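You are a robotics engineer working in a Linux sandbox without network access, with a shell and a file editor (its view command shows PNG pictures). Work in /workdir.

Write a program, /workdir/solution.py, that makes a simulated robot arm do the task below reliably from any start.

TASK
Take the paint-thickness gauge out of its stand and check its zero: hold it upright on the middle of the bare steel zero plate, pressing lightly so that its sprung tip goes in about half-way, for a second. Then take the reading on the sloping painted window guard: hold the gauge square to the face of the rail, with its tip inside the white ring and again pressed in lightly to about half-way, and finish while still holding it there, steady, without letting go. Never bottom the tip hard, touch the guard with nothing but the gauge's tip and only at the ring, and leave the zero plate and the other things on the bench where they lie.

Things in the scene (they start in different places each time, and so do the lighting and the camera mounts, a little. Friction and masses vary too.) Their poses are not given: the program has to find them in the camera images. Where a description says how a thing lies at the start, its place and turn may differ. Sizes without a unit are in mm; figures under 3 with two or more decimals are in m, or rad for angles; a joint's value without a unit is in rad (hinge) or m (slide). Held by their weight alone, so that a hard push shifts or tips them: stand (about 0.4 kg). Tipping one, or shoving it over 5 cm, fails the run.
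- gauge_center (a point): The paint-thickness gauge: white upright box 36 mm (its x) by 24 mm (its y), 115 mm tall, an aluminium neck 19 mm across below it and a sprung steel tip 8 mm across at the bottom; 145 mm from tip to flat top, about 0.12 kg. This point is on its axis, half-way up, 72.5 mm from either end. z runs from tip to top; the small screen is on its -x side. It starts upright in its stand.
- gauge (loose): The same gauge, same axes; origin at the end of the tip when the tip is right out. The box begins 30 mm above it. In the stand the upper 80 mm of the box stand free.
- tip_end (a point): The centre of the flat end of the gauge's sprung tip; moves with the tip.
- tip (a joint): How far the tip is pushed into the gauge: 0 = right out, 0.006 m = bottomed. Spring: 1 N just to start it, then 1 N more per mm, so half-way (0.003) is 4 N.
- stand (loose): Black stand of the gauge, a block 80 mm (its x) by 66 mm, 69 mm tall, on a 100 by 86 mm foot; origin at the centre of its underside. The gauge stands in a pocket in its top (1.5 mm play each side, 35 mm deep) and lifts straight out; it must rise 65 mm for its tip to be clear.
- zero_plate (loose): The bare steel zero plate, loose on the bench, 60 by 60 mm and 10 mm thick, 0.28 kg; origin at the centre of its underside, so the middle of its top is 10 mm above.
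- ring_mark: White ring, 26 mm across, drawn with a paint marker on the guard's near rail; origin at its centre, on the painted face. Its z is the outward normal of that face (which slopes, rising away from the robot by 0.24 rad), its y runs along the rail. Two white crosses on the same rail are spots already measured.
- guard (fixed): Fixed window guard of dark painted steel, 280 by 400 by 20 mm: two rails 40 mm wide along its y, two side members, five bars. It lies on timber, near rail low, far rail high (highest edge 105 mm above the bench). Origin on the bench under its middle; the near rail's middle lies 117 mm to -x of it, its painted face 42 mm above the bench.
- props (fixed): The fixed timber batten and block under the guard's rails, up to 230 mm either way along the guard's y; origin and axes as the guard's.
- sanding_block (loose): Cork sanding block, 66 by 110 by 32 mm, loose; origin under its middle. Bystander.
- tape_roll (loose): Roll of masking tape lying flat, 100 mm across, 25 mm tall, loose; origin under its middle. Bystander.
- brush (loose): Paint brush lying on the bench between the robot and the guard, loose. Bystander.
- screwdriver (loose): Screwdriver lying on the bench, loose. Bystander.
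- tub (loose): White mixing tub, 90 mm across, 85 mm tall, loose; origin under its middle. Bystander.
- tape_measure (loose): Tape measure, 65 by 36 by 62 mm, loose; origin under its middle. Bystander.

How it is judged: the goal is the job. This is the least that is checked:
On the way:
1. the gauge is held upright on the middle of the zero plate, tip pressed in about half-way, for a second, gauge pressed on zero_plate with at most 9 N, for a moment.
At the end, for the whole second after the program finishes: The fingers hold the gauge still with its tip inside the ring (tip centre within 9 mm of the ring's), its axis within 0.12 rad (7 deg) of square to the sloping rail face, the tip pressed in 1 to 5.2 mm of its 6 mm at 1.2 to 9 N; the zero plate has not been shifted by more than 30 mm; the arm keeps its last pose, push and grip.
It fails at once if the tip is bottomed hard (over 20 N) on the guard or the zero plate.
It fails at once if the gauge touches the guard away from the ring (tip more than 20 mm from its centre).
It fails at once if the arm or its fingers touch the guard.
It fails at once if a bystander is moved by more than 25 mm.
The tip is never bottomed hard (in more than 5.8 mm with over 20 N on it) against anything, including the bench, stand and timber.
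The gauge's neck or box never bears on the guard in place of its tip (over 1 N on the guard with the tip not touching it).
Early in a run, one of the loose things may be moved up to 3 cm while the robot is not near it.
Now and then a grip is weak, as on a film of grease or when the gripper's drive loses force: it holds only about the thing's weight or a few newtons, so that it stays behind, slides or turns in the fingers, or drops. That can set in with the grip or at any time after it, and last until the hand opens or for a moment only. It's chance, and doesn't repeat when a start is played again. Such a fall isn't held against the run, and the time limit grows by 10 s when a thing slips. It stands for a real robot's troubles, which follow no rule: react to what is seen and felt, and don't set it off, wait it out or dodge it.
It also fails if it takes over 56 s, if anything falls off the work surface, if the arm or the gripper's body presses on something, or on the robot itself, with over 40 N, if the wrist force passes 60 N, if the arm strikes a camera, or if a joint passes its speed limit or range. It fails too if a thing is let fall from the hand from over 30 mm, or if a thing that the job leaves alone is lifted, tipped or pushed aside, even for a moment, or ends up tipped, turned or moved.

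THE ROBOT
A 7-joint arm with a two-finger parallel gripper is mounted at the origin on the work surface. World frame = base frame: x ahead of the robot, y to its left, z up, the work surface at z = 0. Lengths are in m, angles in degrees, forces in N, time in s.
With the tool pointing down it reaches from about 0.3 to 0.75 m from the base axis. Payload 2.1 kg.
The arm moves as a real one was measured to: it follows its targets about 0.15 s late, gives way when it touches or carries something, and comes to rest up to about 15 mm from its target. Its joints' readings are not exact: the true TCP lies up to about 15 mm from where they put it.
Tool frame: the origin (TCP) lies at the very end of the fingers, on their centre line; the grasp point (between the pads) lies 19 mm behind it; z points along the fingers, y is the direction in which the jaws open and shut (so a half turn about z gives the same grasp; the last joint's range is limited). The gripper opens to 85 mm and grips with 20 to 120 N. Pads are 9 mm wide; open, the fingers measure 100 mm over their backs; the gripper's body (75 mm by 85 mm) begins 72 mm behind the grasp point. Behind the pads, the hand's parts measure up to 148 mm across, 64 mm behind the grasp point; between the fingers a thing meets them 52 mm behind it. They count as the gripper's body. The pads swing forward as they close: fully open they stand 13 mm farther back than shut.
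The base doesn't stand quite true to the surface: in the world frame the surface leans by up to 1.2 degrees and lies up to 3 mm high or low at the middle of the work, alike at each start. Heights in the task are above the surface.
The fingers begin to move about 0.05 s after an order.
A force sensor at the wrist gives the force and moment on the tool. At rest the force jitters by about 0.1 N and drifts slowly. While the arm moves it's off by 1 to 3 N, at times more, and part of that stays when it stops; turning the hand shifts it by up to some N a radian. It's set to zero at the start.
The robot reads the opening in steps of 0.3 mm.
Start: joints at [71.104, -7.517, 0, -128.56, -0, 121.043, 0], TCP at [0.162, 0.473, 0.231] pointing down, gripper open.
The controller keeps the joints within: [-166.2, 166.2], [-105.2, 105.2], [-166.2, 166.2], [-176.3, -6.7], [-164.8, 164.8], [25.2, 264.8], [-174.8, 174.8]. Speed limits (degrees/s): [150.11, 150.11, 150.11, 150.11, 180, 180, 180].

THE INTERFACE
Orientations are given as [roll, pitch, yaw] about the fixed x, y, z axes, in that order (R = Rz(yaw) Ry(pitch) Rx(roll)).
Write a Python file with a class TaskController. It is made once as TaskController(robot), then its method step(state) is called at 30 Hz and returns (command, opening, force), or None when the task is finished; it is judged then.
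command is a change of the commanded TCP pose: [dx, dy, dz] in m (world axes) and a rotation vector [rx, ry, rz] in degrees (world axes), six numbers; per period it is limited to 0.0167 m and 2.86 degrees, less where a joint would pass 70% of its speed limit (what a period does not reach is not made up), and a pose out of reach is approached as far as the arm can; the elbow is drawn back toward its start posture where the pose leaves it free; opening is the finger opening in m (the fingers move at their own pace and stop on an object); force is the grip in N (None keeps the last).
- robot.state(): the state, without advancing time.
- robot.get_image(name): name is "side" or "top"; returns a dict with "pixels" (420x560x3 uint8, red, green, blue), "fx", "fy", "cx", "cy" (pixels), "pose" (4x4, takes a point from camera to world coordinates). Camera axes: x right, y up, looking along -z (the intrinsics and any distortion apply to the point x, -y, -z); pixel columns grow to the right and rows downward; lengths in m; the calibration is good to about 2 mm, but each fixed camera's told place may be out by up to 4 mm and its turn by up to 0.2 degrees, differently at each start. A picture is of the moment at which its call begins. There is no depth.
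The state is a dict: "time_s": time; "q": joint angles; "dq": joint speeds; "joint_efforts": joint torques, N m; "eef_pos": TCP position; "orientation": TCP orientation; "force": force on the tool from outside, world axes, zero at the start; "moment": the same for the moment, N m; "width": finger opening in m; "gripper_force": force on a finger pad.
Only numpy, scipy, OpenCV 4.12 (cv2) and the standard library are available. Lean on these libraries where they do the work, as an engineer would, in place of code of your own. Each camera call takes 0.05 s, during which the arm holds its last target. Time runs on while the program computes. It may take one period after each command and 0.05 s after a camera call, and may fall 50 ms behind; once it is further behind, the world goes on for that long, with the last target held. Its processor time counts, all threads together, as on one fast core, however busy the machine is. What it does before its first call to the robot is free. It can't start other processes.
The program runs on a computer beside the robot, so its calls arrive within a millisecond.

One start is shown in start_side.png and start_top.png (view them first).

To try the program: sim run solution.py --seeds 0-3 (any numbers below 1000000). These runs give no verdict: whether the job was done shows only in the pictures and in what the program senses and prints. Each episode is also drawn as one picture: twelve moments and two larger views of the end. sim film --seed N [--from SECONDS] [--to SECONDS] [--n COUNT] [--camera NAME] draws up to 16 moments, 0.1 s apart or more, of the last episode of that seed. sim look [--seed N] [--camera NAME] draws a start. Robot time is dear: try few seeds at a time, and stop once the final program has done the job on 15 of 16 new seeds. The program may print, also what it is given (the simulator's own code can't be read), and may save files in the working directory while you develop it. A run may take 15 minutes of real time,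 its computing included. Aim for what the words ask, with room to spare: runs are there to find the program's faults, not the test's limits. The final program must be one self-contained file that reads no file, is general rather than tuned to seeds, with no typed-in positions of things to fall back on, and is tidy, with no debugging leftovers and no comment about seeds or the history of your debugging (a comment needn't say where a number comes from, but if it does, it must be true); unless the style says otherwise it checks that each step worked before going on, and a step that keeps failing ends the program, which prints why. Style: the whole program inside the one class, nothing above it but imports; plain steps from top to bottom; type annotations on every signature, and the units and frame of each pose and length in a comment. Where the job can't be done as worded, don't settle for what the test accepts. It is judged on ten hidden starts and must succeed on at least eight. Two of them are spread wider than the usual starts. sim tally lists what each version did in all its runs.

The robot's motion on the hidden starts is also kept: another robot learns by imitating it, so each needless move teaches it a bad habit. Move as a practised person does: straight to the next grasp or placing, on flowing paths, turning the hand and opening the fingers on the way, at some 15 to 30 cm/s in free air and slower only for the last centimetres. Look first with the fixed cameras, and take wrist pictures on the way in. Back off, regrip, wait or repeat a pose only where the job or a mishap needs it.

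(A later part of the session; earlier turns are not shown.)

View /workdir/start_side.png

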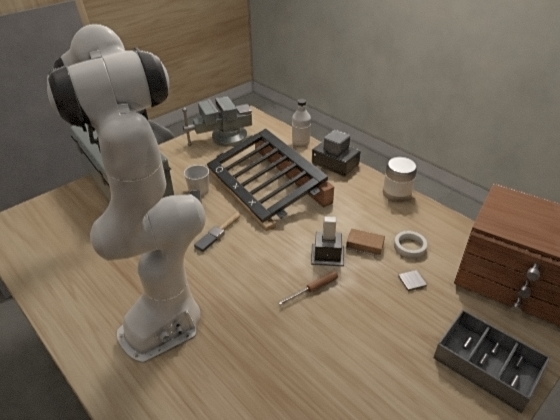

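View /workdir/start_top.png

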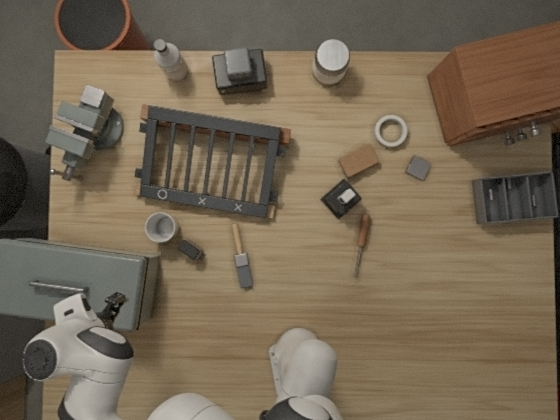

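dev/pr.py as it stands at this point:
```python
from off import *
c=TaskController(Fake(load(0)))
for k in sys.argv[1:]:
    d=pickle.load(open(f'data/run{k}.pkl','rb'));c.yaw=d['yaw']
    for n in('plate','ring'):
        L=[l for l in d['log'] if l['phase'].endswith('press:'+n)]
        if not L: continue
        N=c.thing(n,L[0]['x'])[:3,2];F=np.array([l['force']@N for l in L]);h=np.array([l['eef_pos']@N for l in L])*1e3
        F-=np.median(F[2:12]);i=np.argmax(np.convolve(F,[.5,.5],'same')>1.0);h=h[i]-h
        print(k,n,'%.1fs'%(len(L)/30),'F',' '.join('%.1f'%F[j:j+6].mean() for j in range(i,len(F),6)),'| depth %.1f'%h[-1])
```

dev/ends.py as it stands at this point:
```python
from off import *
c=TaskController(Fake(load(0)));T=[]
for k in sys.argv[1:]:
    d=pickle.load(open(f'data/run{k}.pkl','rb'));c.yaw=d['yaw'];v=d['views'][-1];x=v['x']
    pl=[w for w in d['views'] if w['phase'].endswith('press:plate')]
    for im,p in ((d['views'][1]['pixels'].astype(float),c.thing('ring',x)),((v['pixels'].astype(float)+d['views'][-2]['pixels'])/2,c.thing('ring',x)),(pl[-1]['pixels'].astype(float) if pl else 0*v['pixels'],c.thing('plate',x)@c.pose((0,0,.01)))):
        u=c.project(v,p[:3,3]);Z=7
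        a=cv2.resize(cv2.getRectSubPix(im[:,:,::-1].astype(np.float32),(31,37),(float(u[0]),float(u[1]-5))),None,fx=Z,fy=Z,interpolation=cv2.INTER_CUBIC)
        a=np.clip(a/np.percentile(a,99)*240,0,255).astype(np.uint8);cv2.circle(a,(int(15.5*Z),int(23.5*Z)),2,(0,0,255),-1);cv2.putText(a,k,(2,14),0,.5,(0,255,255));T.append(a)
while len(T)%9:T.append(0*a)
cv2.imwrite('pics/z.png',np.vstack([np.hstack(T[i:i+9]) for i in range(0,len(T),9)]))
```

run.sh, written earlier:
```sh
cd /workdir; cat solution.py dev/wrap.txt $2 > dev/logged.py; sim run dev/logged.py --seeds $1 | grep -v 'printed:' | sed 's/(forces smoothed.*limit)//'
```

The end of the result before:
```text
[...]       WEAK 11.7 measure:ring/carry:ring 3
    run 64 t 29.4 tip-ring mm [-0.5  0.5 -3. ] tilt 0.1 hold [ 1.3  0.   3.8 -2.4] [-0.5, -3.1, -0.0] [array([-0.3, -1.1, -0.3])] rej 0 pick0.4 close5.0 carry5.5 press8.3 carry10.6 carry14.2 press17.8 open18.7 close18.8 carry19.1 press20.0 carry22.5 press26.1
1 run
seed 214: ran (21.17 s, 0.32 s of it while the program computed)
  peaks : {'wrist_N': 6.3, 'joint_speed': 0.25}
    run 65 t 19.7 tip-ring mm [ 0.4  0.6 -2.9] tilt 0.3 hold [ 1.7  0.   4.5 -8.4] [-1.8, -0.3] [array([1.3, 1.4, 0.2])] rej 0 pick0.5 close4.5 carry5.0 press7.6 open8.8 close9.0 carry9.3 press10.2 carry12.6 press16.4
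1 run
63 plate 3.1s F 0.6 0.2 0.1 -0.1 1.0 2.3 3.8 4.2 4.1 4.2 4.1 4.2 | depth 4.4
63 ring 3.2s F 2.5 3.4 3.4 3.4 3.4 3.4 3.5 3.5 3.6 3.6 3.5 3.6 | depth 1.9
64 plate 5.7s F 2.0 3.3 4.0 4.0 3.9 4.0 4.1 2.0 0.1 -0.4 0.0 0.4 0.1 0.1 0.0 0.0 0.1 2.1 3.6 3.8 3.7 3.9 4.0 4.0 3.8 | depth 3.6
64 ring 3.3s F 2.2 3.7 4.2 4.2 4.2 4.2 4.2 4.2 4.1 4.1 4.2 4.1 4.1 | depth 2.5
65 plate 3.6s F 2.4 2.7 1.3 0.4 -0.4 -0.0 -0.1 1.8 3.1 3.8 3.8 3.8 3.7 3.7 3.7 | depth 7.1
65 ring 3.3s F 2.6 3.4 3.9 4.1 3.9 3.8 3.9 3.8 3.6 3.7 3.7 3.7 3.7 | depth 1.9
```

```bash
cd /workdir && md5sum solution.py; bash dev/run.sh 300-303 | grep -v drawn; bash dev/run.sh 304-307 | grep -v drawn
```

```text
1b67556af8744409627b50ecc6667f71  solution.py
seed 300: ran (20.54 s, 0.34 s of it while the program computed)
  peaks : {'wrist_N': 3.91, 'joint_speed': 0.27}
    run 68 t 19.1 tip-ring mm [ 2.5 -0.1 -2.7] tilt 0.7 hold [-0.8  0.  -0.7  0. ] [-0.1, 0.8] [array([ 1.1, -0.1,  0.7])] rej 0 pick0.5 close4.3 carry4.7 press7.4 carry11.1 press15.1
seed 301: ran (17.87 s, 0.37 s of it while the program computed)
  peaks : {'wrist_N': 6.69, 'joint_speed': 0.29}
    run 67 t 16.4 tip-ring mm [ 0.5  0.1 -3.1] tilt 0.3 hold [-1.6  0.   1.4  0.2] [-0.3, -0.2] [array([ 3.1, -0.5, -0.4])] rej 0 pick0.5 close4.8 carry5.3 press7.9 carry10.2 press13.1
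seed 302: ran (17.92 s, 0.36 s of it while the program computed)
  peaks : {'wrist_N': 6.09, 'joint_speed': 0.23}
    run 66 t 16.5 tip-ring mm [ 0.7 -0.5 -3.4] tilt 0.3 hold [-0.9 -0.   0.7  0.1] [0.2, -0.7] [array([1.8, 0.9, 0.1])] rej 0 pick0.5 close4.6 carry5.1 press7.7 carry10.1 press13.1
seed 303: ran (19.05 s, 0.35 s of it while the program computed)
  peaks : {'wrist_N': 4.45, 'joint_speed': 0.29}
    run 69 t 17.6 tip-ring mm [ 0.4  0.  -3.2] tilt 0.3 hold [-1.2  0.   3.9  0. ] [-1.0, -0.4] [array([ 0.4, -0.8, -1.9])] rej 0 pick0.5 close5.5 carry5.9 press8.7 carry11.1 press14.2
4 run
seed 304: ran (18.67 s, 0.37 s of it while the program computed)
  peaks : {'wrist_N': 6.1, 'joint_speed': 0.34}
    run 73 t 17.2 tip-ring mm [ 0.8  0.3 -2.9] tilt 0.3 hold [-1.1  0.   2.   0.1] [-0.2, 0.2] [array([ 2.3,  1. , -0.2])] rej 0 pick0.5 close5.0 carry5.5 press8.3 carry10.6 press13.8
seed 305: ran (19.07 s, 0.38 s of it while the program computed)
  peaks : {'wrist_N': 4.58, 'joint_speed': 0.34}
    run 70 t 17.6 tip-ring mm [ 0.3  0.7 -2.7] tilt 0.4 hold [-0.8 -0.   1.   0.1] [0.5, 0.9] [array([ 1.6, -0.2, -0. ])] rej 0 pick0.5 close4.5 carry5.0 press7.7 carry11.0 press14.3
seed 306: ran (18.56 s, 0.36 s of it while the program computed)
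  peaks : {'wrist_N': 4.18, 'joint_speed': 0.29}
    run 72 t 17.1 tip-ring mm [ 0.5  1.  -3.3] tilt 0.4 hold [0.6 0.1 3.2 0. ] [-0.7, -0.8] [array([ 0.2, -1.5, -1.6])] rej 0 pick0.5 close5.4 carry5.9 press8.5 carry10.8 press13.7
seed 307: ran (18.15 s, 0.35 s of it while the program computed)
  peaks : {'wrist_N': 6.24, 'joint_speed': 0.25}
    run 71 t 16.7 tip-ring mm [ 1.3  0.4 -2.6] tilt 0.3 hold [-1.2  0.1  2.1  0.1] [-0.4, 1.1] [array([1.6, 1.3, 0.1])] rej 1 pick0.5 close4.8 carry5.2 press7.8 carry10.2 press13.5
4 run
```

```bash
cd /workdir && bash dev/run.sh 308-311 | grep -v drawn; python3 dev/pr.py $(seq 66 77); python3 dev/ends.py $(seq 66 77)
```

View /workdir/pics/z.png

```text
seed 308: ran (19.47 s, 0.33 s of it while the program computed)
  peaks : {'wrist_N': 6.15, 'joint_speed': 0.25}
    run 76 t 18.0 tip-ring mm [ 2.8 -0.4 -2.6] tilt 0.9 hold [-1.8  0.1  0.8  0.1] [-0.1, 1.5] [array([1.9, 1.1, 0. ])] rej 0 pick0.5 close4.9 carry5.4 press8.5 carry10.7 press14.3
seed 309: ran (18.42 s, 0.33 s of it while the program computed)
  peaks : {'wrist_N': 7.22, 'joint_speed': 0.27}
    run 75 t 17.0 tip-ring mm [ 0.6  0.2 -3. ] tilt 0.0 hold [-0.6  0.   0.9  0.1] [-0.6, 0.0] [array([ 1.7, -0.3,  0.2])] rej 0 pick0.5 close4.7 carry5.2 press8.0 carry10.4 press13.7
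seed 310: ran (18.93 s, 0.33 s of it while the program computed)
  peaks : {'wrist_N': 4.63, 'joint_speed': 0.26}
    run 77 t 17.5 tip-ring mm [ 0.3  0.6 -3. ] tilt 0.3 hold [-1.2  0.1  3.4  0. ] [-0.9, -0.0] [array([ 1.2, -0.6, -0.4])] rej 0 pick0.5 close5.2 carry5.6 press8.6 carry10.9 press14.1
seed 311: ran (18.52 s, 0.32 s of it while the program computed)
  peaks : {'wrist_N': 6.53, 'joint_speed': 0.24}
    run 74 t 17.1 tip-ring mm [ 0.8  0.5 -2.7] tilt 0.2 hold [-0.7  0.   2.1  0.2] [-0.5, 0.5] [array([ 2.8,  0.4, -0.2])] rej 0 pick0.5 close4.8 carry5.3 press8.0 carry10.3 press13.7
4 run
66 plate 2.4s F 2.3 3.3 3.8 3.8 3.8 3.9 3.9 3.8 3.8 | depth 2.3
66 ring 3.3s F 2.3 3.4 4.1 4.0 4.1 4.2 4.2 4.2 4.2 4.2 4.2 4.3 4.2 | depth 2.7
67 plate 2.3s F 2.5 3.3 4.3 4.4 4.3 4.3 4.3 4.3 | depth 2.7
67 ring 3.2s F 2.6 3.8 4.1 4.2 4.0 3.9 4.0 4.0 4.0 3.9 4.0 4.0 4.1 | depth 2.2
68 plate 3.7s F 2.1 3.3 4.1 4.3 4.4 4.7 4.8 4.8 4.8 4.7 4.7 4.3 4.1 4.0 4.1 | depth 2.5
68 ring 3.9s F 2.5 3.3 4.0 4.2 4.2 4.4 4.4 4.3 4.3 4.4 4.3 4.1 4.3 4.3 4.2 4.1 | depth 2.5
69 plate 2.4s F 2.1 2.9 4.1 4.4 4.3 4.4 4.3 4.3 | depth 2.9
69 ring 3.4s F 2.5 3.9 4.2 4.1 4.0 3.9 3.9 3.8 3.9 3.9 3.9 4.1 4.0 | depth 2.4
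70 plate 3.2s F 2.0 3.5 4.4 4.6 4.6 4.8 4.8 4.6 4.6 4.7 4.5 4.2 4.2 | depth 2.4
70 ring 3.2s F 2.7 3.7 4.3 4.1 3.8 4.0 4.0 4.0 4.0 4.1 4.1 4.1 4.1 | depth 2.1
71 plate 2.5s F 2.0 3.2 4.3 4.5 4.4 4.4 4.4 4.4 4.4 | depth 2.8
71 ring 3.1s F 2.8 3.9 4.0 3.8 3.8 3.8 3.8 3.8 3.8 3.8 3.9 3.8 | depth 2.0
72 plate 2.3s F 2.1 3.2 4.3 4.2 4.3 4.4 4.4 4.4 | depth 2.7
72 ring 3.4s F 2.2 3.2 4.2 4.6 4.6 4.6 4.4 4.4 4.4 4.4 4.4 4.4 4.5 | depth 3.1
73 plate 2.3s F 2.1 3.1 4.0 4.2 4.2 4.3 4.2 4.3 | depth 2.7
73 ring 3.3s F 2.9 3.9 4.0 3.8 3.8 3.9 3.8 3.8 3.8 3.8 3.8 3.8 3.8 | depth 1.7
74 plate 2.3s F 2.1 3.3 4.3 4.5 4.5 4.6 4.7 4.6 | depth 2.9
74 ring 3.4s F 2.5 3.8 4.1 4.1 4.1 4.1 4.2 4.0 4.1 4.0 4.0 4.0 4.0 | depth 1.9
75 plate 2.3s F 2.1 3.1 4.1 4.3 4.2 4.3 4.2 4.3 | depth 2.6
75 ring 3.3s F 2.1 3.4 4.2 4.3 4.4 4.4 4.4 4.3 4.3 4.4 4.3 4.4 4.3 | depth 2.8
76 plate 2.3s F 2.1 3.4 4.5 4.7 4.7 4.7 4.7 4.7 | depth 3.0
76 ring 3.7s F 2.3 3.5 4.2 4.4 4.4 4.3 4.0 4.0 4.2 4.2 4.3 4.2 4.1 4.3 4.3 4.2 | depth 2.5
77 plate 2.3s F 2.0 3.1 4.1 4.2 4.1 4.2 4.2 4.3 | depth 2.8
77 ring 3.3s F 2.4 3.4 3.9 3.9 3.6 3.7 3.8 3.7 3.5 3.7 3.6 3.6 3.6 | depth 2.0
```

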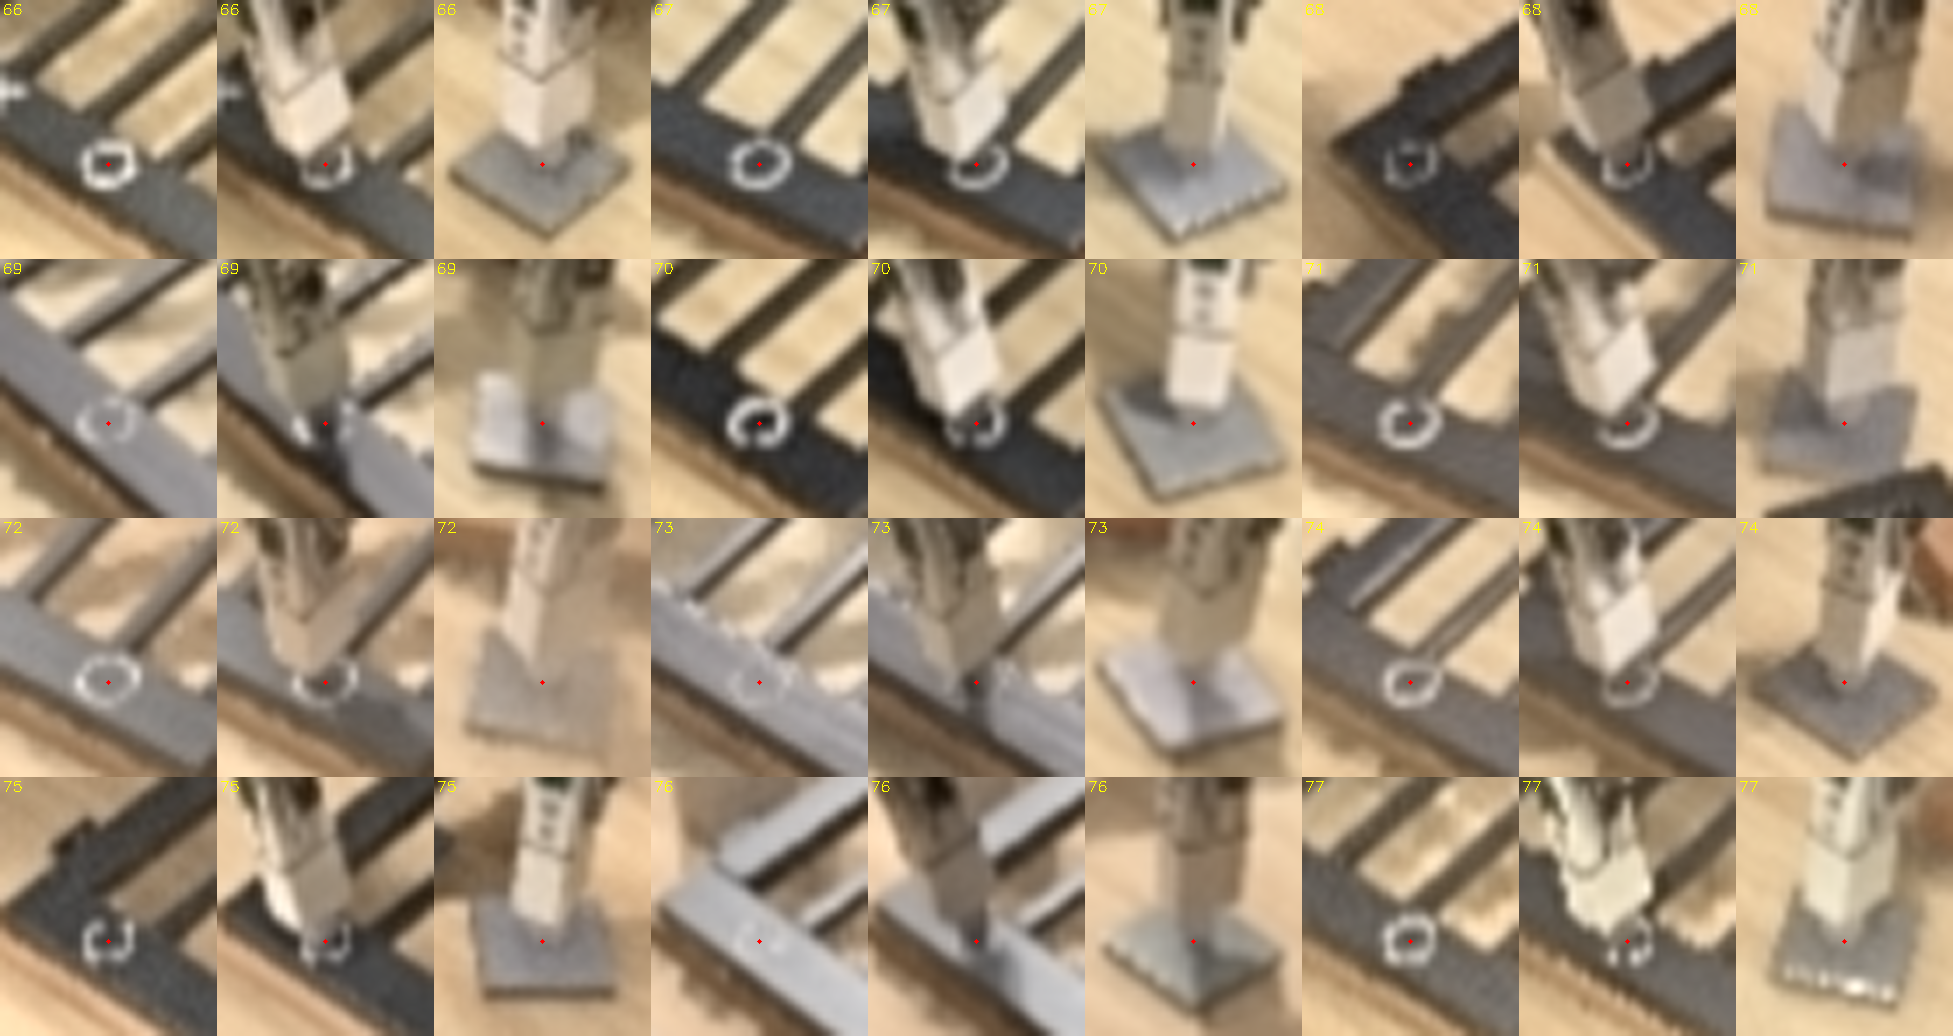

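```bash
cd /workdir && sim run solution.py --seeds 312-315 | grep -v drawn; python3 - <<'EOF'
import cv2,glob,numpy as np
T=[cv2.imread(glob.glob(f'/workdir/pics/film_*_{s}.png')[0])[675:,600:] for s in range(312,316)]
T=[cv2.resize(a[110:340,190:490],None,fx=3,fy=3,interpolation=cv2.INTER_CUBIC) for a in T]
cv2.imwrite('/workdir/pics/z.png',np.vstack([np.hstack(T[:2]),np.hstack(T[2:])]))
EOF
sim tally | tail -6; md5sum solution.py; sed -n 100,120p solution.py; sed -n '/def measure/,/def put_back/p' solution.py
```

View /workdir/pics/z.png

```text
seed 312: ran (18.64 s, 0.33 s of it while the program computed)
  peaks (forces smoothed over 0.04 s; joint_speed as a share of its limit): {'wrist_N': 5.71, 'joint_speed': 0.3}
seed 313: ran (18.62 s, 0.33 s of it while the program computed)
  peaks (forces smoothed over 0.04 s; joint_speed as a share of its limit): {'wrist_N': 4.12, 'joint_speed': 0.26}
seed 314: ran (17.04 s, 0.33 s of it while the program computed)
  peaks (forces smoothed over 0.04 s; joint_speed as a share of its limit): {'wrist_N': 4.51, 'joint_speed': 0.31}
seed 315: ran (17.59 s, 0.34 s of it while the program computed)
  peaks (forces smoothed over 0.04 s; joint_speed as a share of its limit): {'wrist_N': 6.51, 'joint_speed': 0.32}
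4 run
version 19, dev/logged.py: 4 runs, on seeds 104-107; peak wrist force 7 N, highest fall 0 mm, largest shift of a thing to be left alone 0 mm
version 20, dev/logged.py: 14 runs, on seeds 106-107,200-211; peak wrist force 7 N, highest fall 0 mm, largest shift of a thing to be left alone 0 mm
version 21, solution.py: 4 runs, on seeds 212-215; peak wrist force 7 N, highest fall 0 mm, largest shift of a thing to be left alone 0 mm
version 22, dev/logged.py: 3 runs, on seeds 212-214; peak wrist force 6 N, highest fall 0 mm, largest shift of a thing to be left alone 0 mm
version 23, dev/logged.py: 12 runs, on seeds 300-311; peak wrist force 7 N, highest fall 0 mm, largest shift of a thing to be left alone 0 mm
version 24, solution.py as it stands: 4 runs, on seeds 312-315; peak wrist force 6 N, highest fall 0 mm, largest shift of a thing to be left alone 0 mm
1b67556af8744409627b50ecc6667f71  solution.py
    # ---------------------------------------------------------------- the job

    def job(self) -> Steps:
        self.survey()
        yield
        zeroed = False
        for attempt in range(4):                               # a new try whenever the grip is lost
            fallen = (yield from self.seek()) if attempt else None
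            if not (yield from self.pick(fallen)):
                continue
            zeroed = zeroed or (yield from self.measure("plate"))
            if zeroed and (yield from self.measure("ring")):
                return
        raise RuntimeError("the fingers keep losing the gauge")

    def survey(self) -> None:
        """Finds the stand, the plate and the ring in both fixed cameras."""
        views = self.shoot("top"), self.shoot("side")
        for name, find in (("ring", self.find_ring), ("stand", self.find_stand), ("plate", self.find_plate)):
            fits = find(*views)
            self.x[self.PLACE[name]] = fits[0][0][:2, 3]
    def measure(self, name: str) -> Steps:
        """Presses the tip on the middle of the plate or the ring, and checks it. False if the grip is lost."""
        for _ in range(4):
            self.aim(name)
            if not (yield from self.carry(name)):
                return False
            if (yield from self.press(name)):
                self.sight_gauge(self.shoot("side"))
                miss = np.linalg.inv(self.spot(name, self.x)) @ self.gauge(self.joints(), self.x)
                if np.linalg.norm(miss[:2, 3]) < self.TOLERANCE[name] and miss[2, 2] > np.cos(0.08):
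                    return True
                continue
            # The grip is weak. The gauge can stand for a fresh one on the level plate, but not on the slope.
            remedy = self.regrip() if name == "plate" else self.measure("plate")
            if not self.holding() or not (yield from remedy):
                return False
        raise RuntimeError(f"the gauge will not stay firm and square on the middle of the {name}")

    def aim(self, name: str) -> None:
        """Chooses how the gauge is to be turned about the normal of the plate or the ring."""
        heading = self.heading(self.gauge(self.joints(), self.x))
        if abs(self.x[self.HOLD][3]) > 0.6:                    # a leaning hand leans across the arm's reach
            bearing = np.arctan2(*self.x[self.PLACE[name]][::-1])
            heading = bearing + np.copysign(np.pi / 2, np.sin(heading - bearing))
        elif name == "ring":
            heading = self.yaw[name]
        self.turn = heading - self.yaw[name]

    def carry(self, name: str) -> Steps:
        """Lifts the gauge straight up and brings its tip to just over the plate or ring. False if the grip is lost."""
        start = self.target = self.hand()
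        here, there = start[:3, 3], self.hover(name)[:3, 3]
        up, out = np.array([0, 0, 1.0]), self.spot(name, self.x)[:3, 2]
        stowed = self.over_stand()
        if np.linalg.norm(here - there) < 0.04:
            lift, via = 0.008, [here + .018 * out, there + .012 * out]
        else:
            lift = 0.078 if stowed else 0.065
            via = [here + (lift - .03) * up, np.r_[here[:2], max(here[2] + lift + .04, .195)],
                   there + .095 * out, there + .025 * out]
        looks = [(.08, "side"), (.035, "top"), (.015, "side")]
        for left in self.travel(lambda: self.hover(name), via, 0.035, lift):
            risen = self.hand()[2, 3] - here[2]
            if not self.holding():
                return False
            if stowed and self.in_pocket() and self.weak():
                yield from self.put_back(start)
                return False
            landing = left < 0.04 and self.target[2, 3] < self.hand()[2, 3]
            if landing and self.push(out, list(self.forces)) > 4:  # the gauge has slid down and is there
                self.target = self.hand()
                break
            if stowed and risen > 0.055:                       # has it come along, and will its tip clear?
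                stowed = False
                self.sight_gauge(self.shoot("side"))
            elif looks and left < looks[0][0] and not stowed:
                self.look(looks.pop(0)[1], name)
            yield
        return True

    def press(self, name: str) -> Steps:
        """Lowers the tip, pushes it half-way in and keeps it there. False if the grip does not bear that."""
        def gap(x: np.ndarray) -> np.ndarray:
            return (np.linalg.inv(self.spot(name, x)) @ self.gauge(self.joints(), x))[2:3, 3] + self.HALF_WAY

        normal = self.spot(name, self.x)[:3, 2]
        free = list(self.forces)                               # wrist forces from before the touch
        rest, steady, eased, until = gap(self.x)[0], 0.0, False, self.state["time_s"] + 9
        touch = rest                                           # m, the gap when the tip was last free
        while steady < self.STEADY[name]:
            height, push = gap(self.x)[0], self.push(normal, free)
            if height < -0.05 or self.state["time_s"] > until:
                raise RuntimeError(f"no steady push on the {name}")
            standing = push > 1.8 or height < -0.004
            sliding = touch - height > 0.006                   # farther than the tip can go in
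            if not self.holding() or sliding or self.weak() and (standing or name == "ring"):
                break
            steady += self.dt
            if abs(push - self.PUSH) > 0.7 or abs(height - rest) > 0.001:
                steady, rest = 0.0, height
            shift = normal * np.clip(0.0065 * (push - self.PUSH), -0.016, 0.016) * self.dt
            if push > self.PUSH - 0.2 and not eased:           # drop the lead over friction, or the arm creeps on
                shift, eased = normal * 0.0018, True
            self.servo = push < 1.2
            if self.servo:
                touch = height
                free.append(self.forces[-1])
                aside = self.twist(self.target, self.hover(name))[:3]
                shift += (aside - normal * (aside @ normal)) * 4 * self.dt
            self.target = self.moved(self.target, np.r_[shift, 0, 0, 0])
            yield
        self.servo = True
        if steady < self.STEADY[name]:
            return False
        if abs(gap(self.x)[0]) > 0.005:
            self.forget(self.HOLD, [.002, .0003, .03, .04])
        self.correct(gap, [.001])
        return True

    def regrip(self) -> Steps:
        """Grips afresh while the gauge stands on the plate, rising so that its top stays clear of the hand."""
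        self.x[self.HOLD][2] = min(self.x[self.HOLD][2], 0.0)
        self.forget(self.HOLD, [.003, .0003, .003, .03])
        sunk = self.spot("plate", self.x)[2, 3] - self.gauge(self.joints(), self.x)[2, 3]
        self.target = self.moved(self.hand(), np.array([0, 0, max(sunk, 0), 0, 0, 0]))
        yield from self.open(2 * self.half[1] + 0.022)
        return (yield from self.close())

    def put_back(self, start: Array) -> Steps:
```

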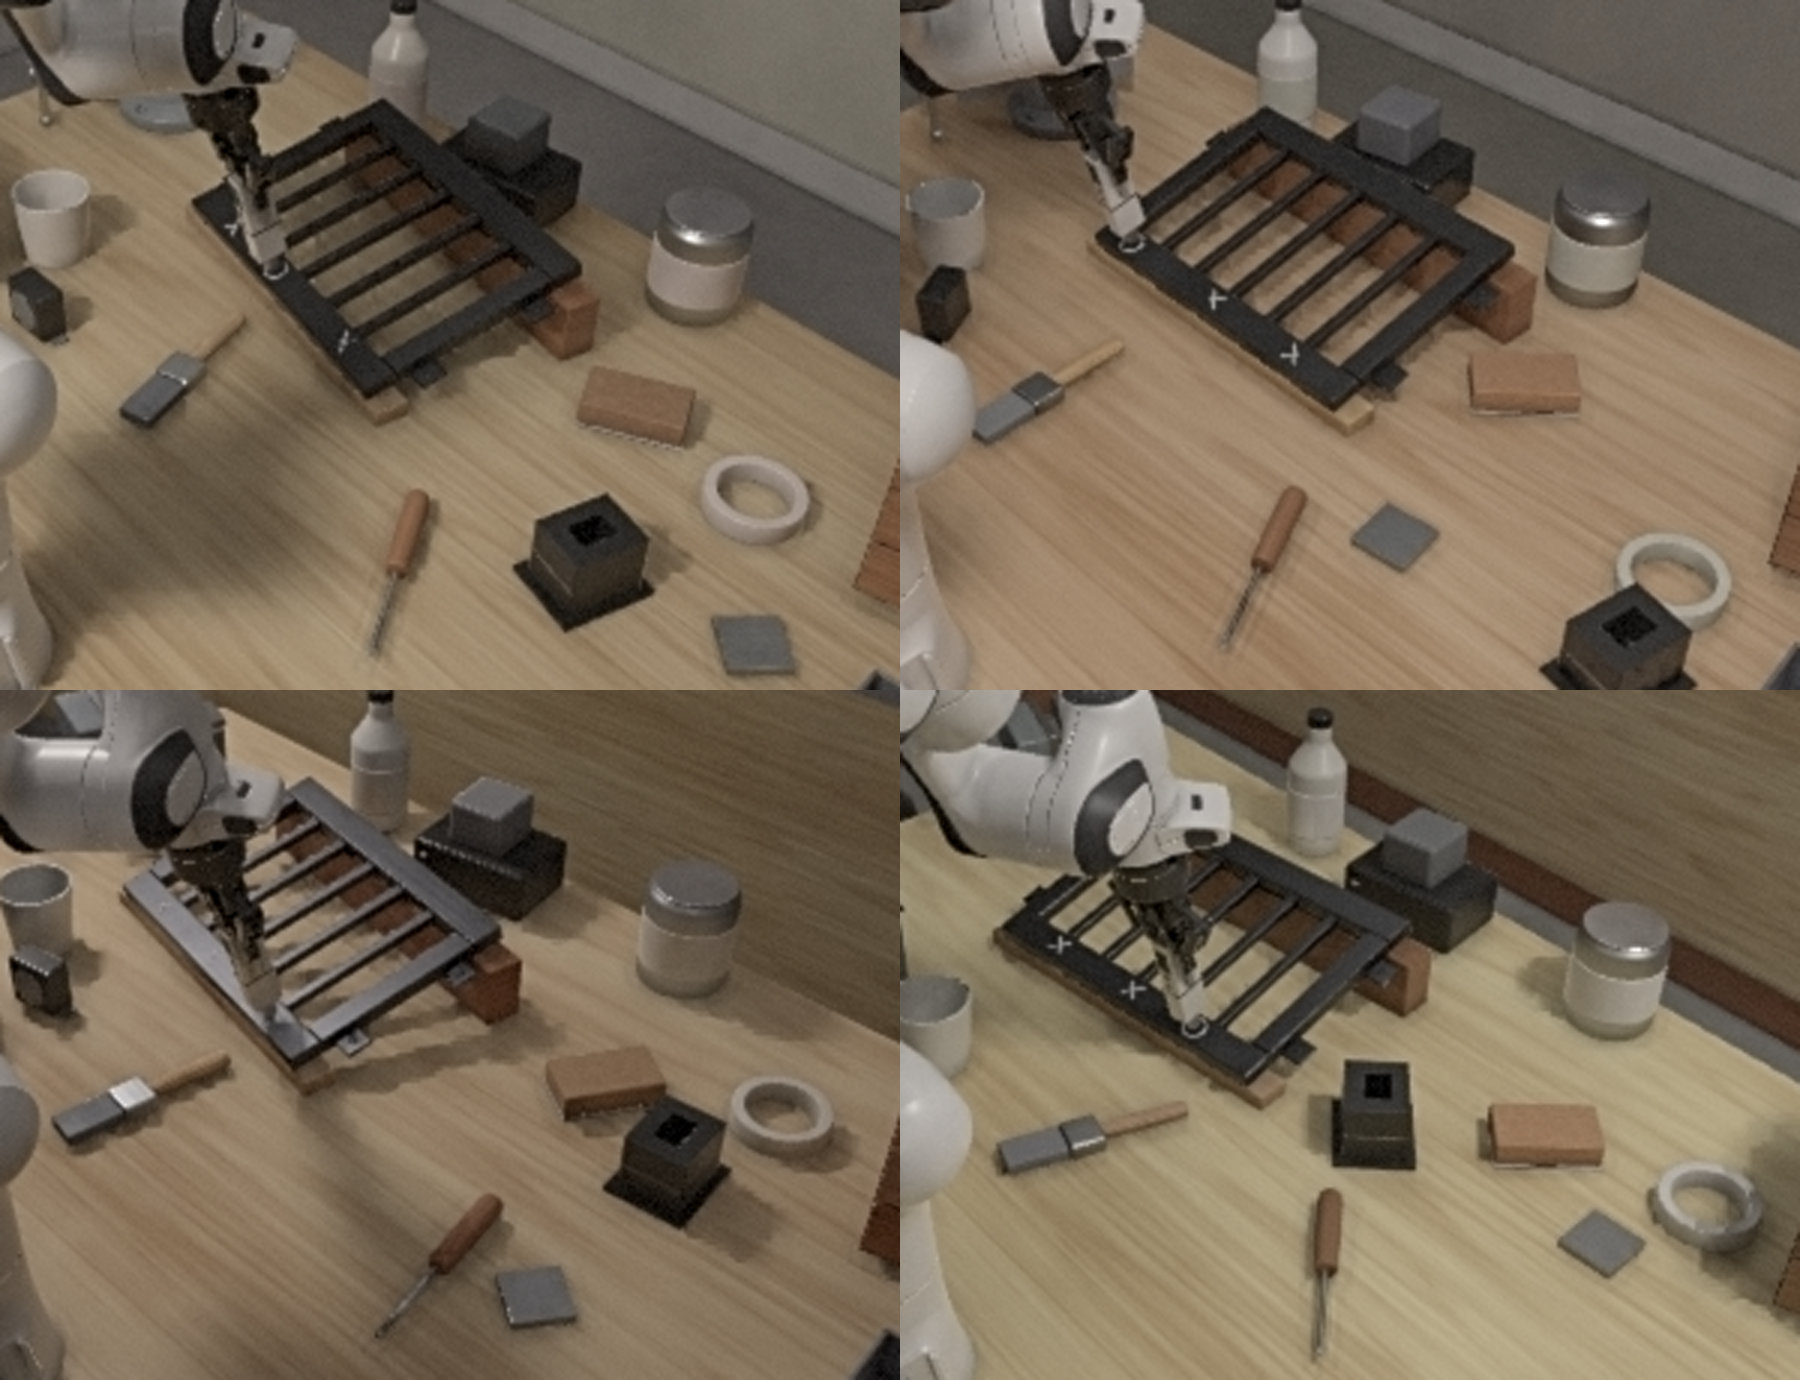

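```bash
cd /workdir && sim film --seed 314 --from 0 --to 17 --n 2 --camera top; python3 - <<'EOF'
import cv2,glob
a=cv2.imread(glob.glob('/workdir/pics/part_*_314.png')[0]);print(a.shape)
cv2.imwrite('/workdir/pics/z.png',cv2.resize(a,None,fx=1.5,fy=1.5,interpolation=cv2.INTER_CUBIC))
EOF
```

View /workdir/pics/z.png

```text
picture: /workdir/pics/part_9_314.png
(450, 1200, 3)
```

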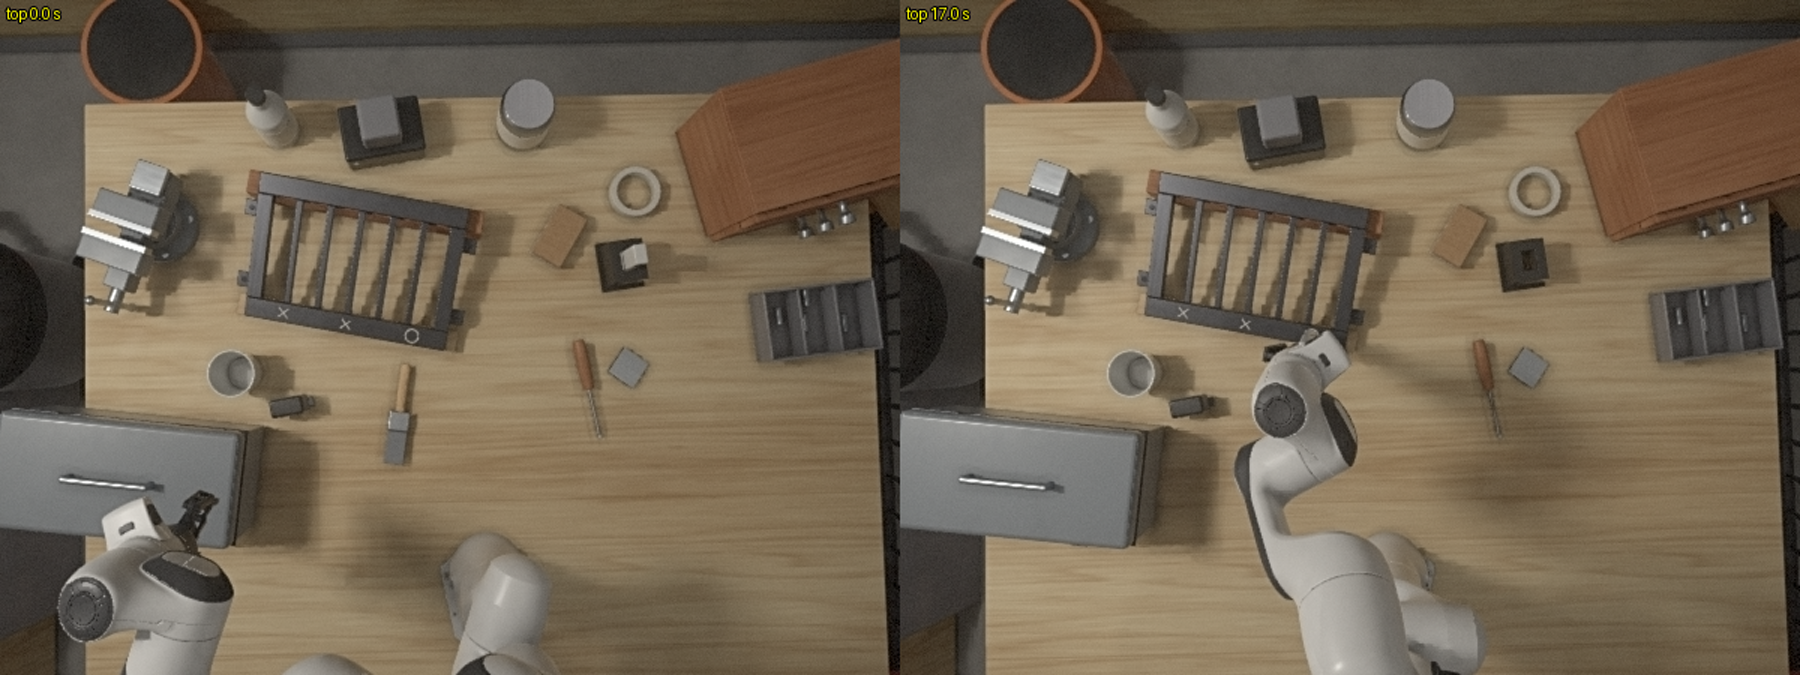

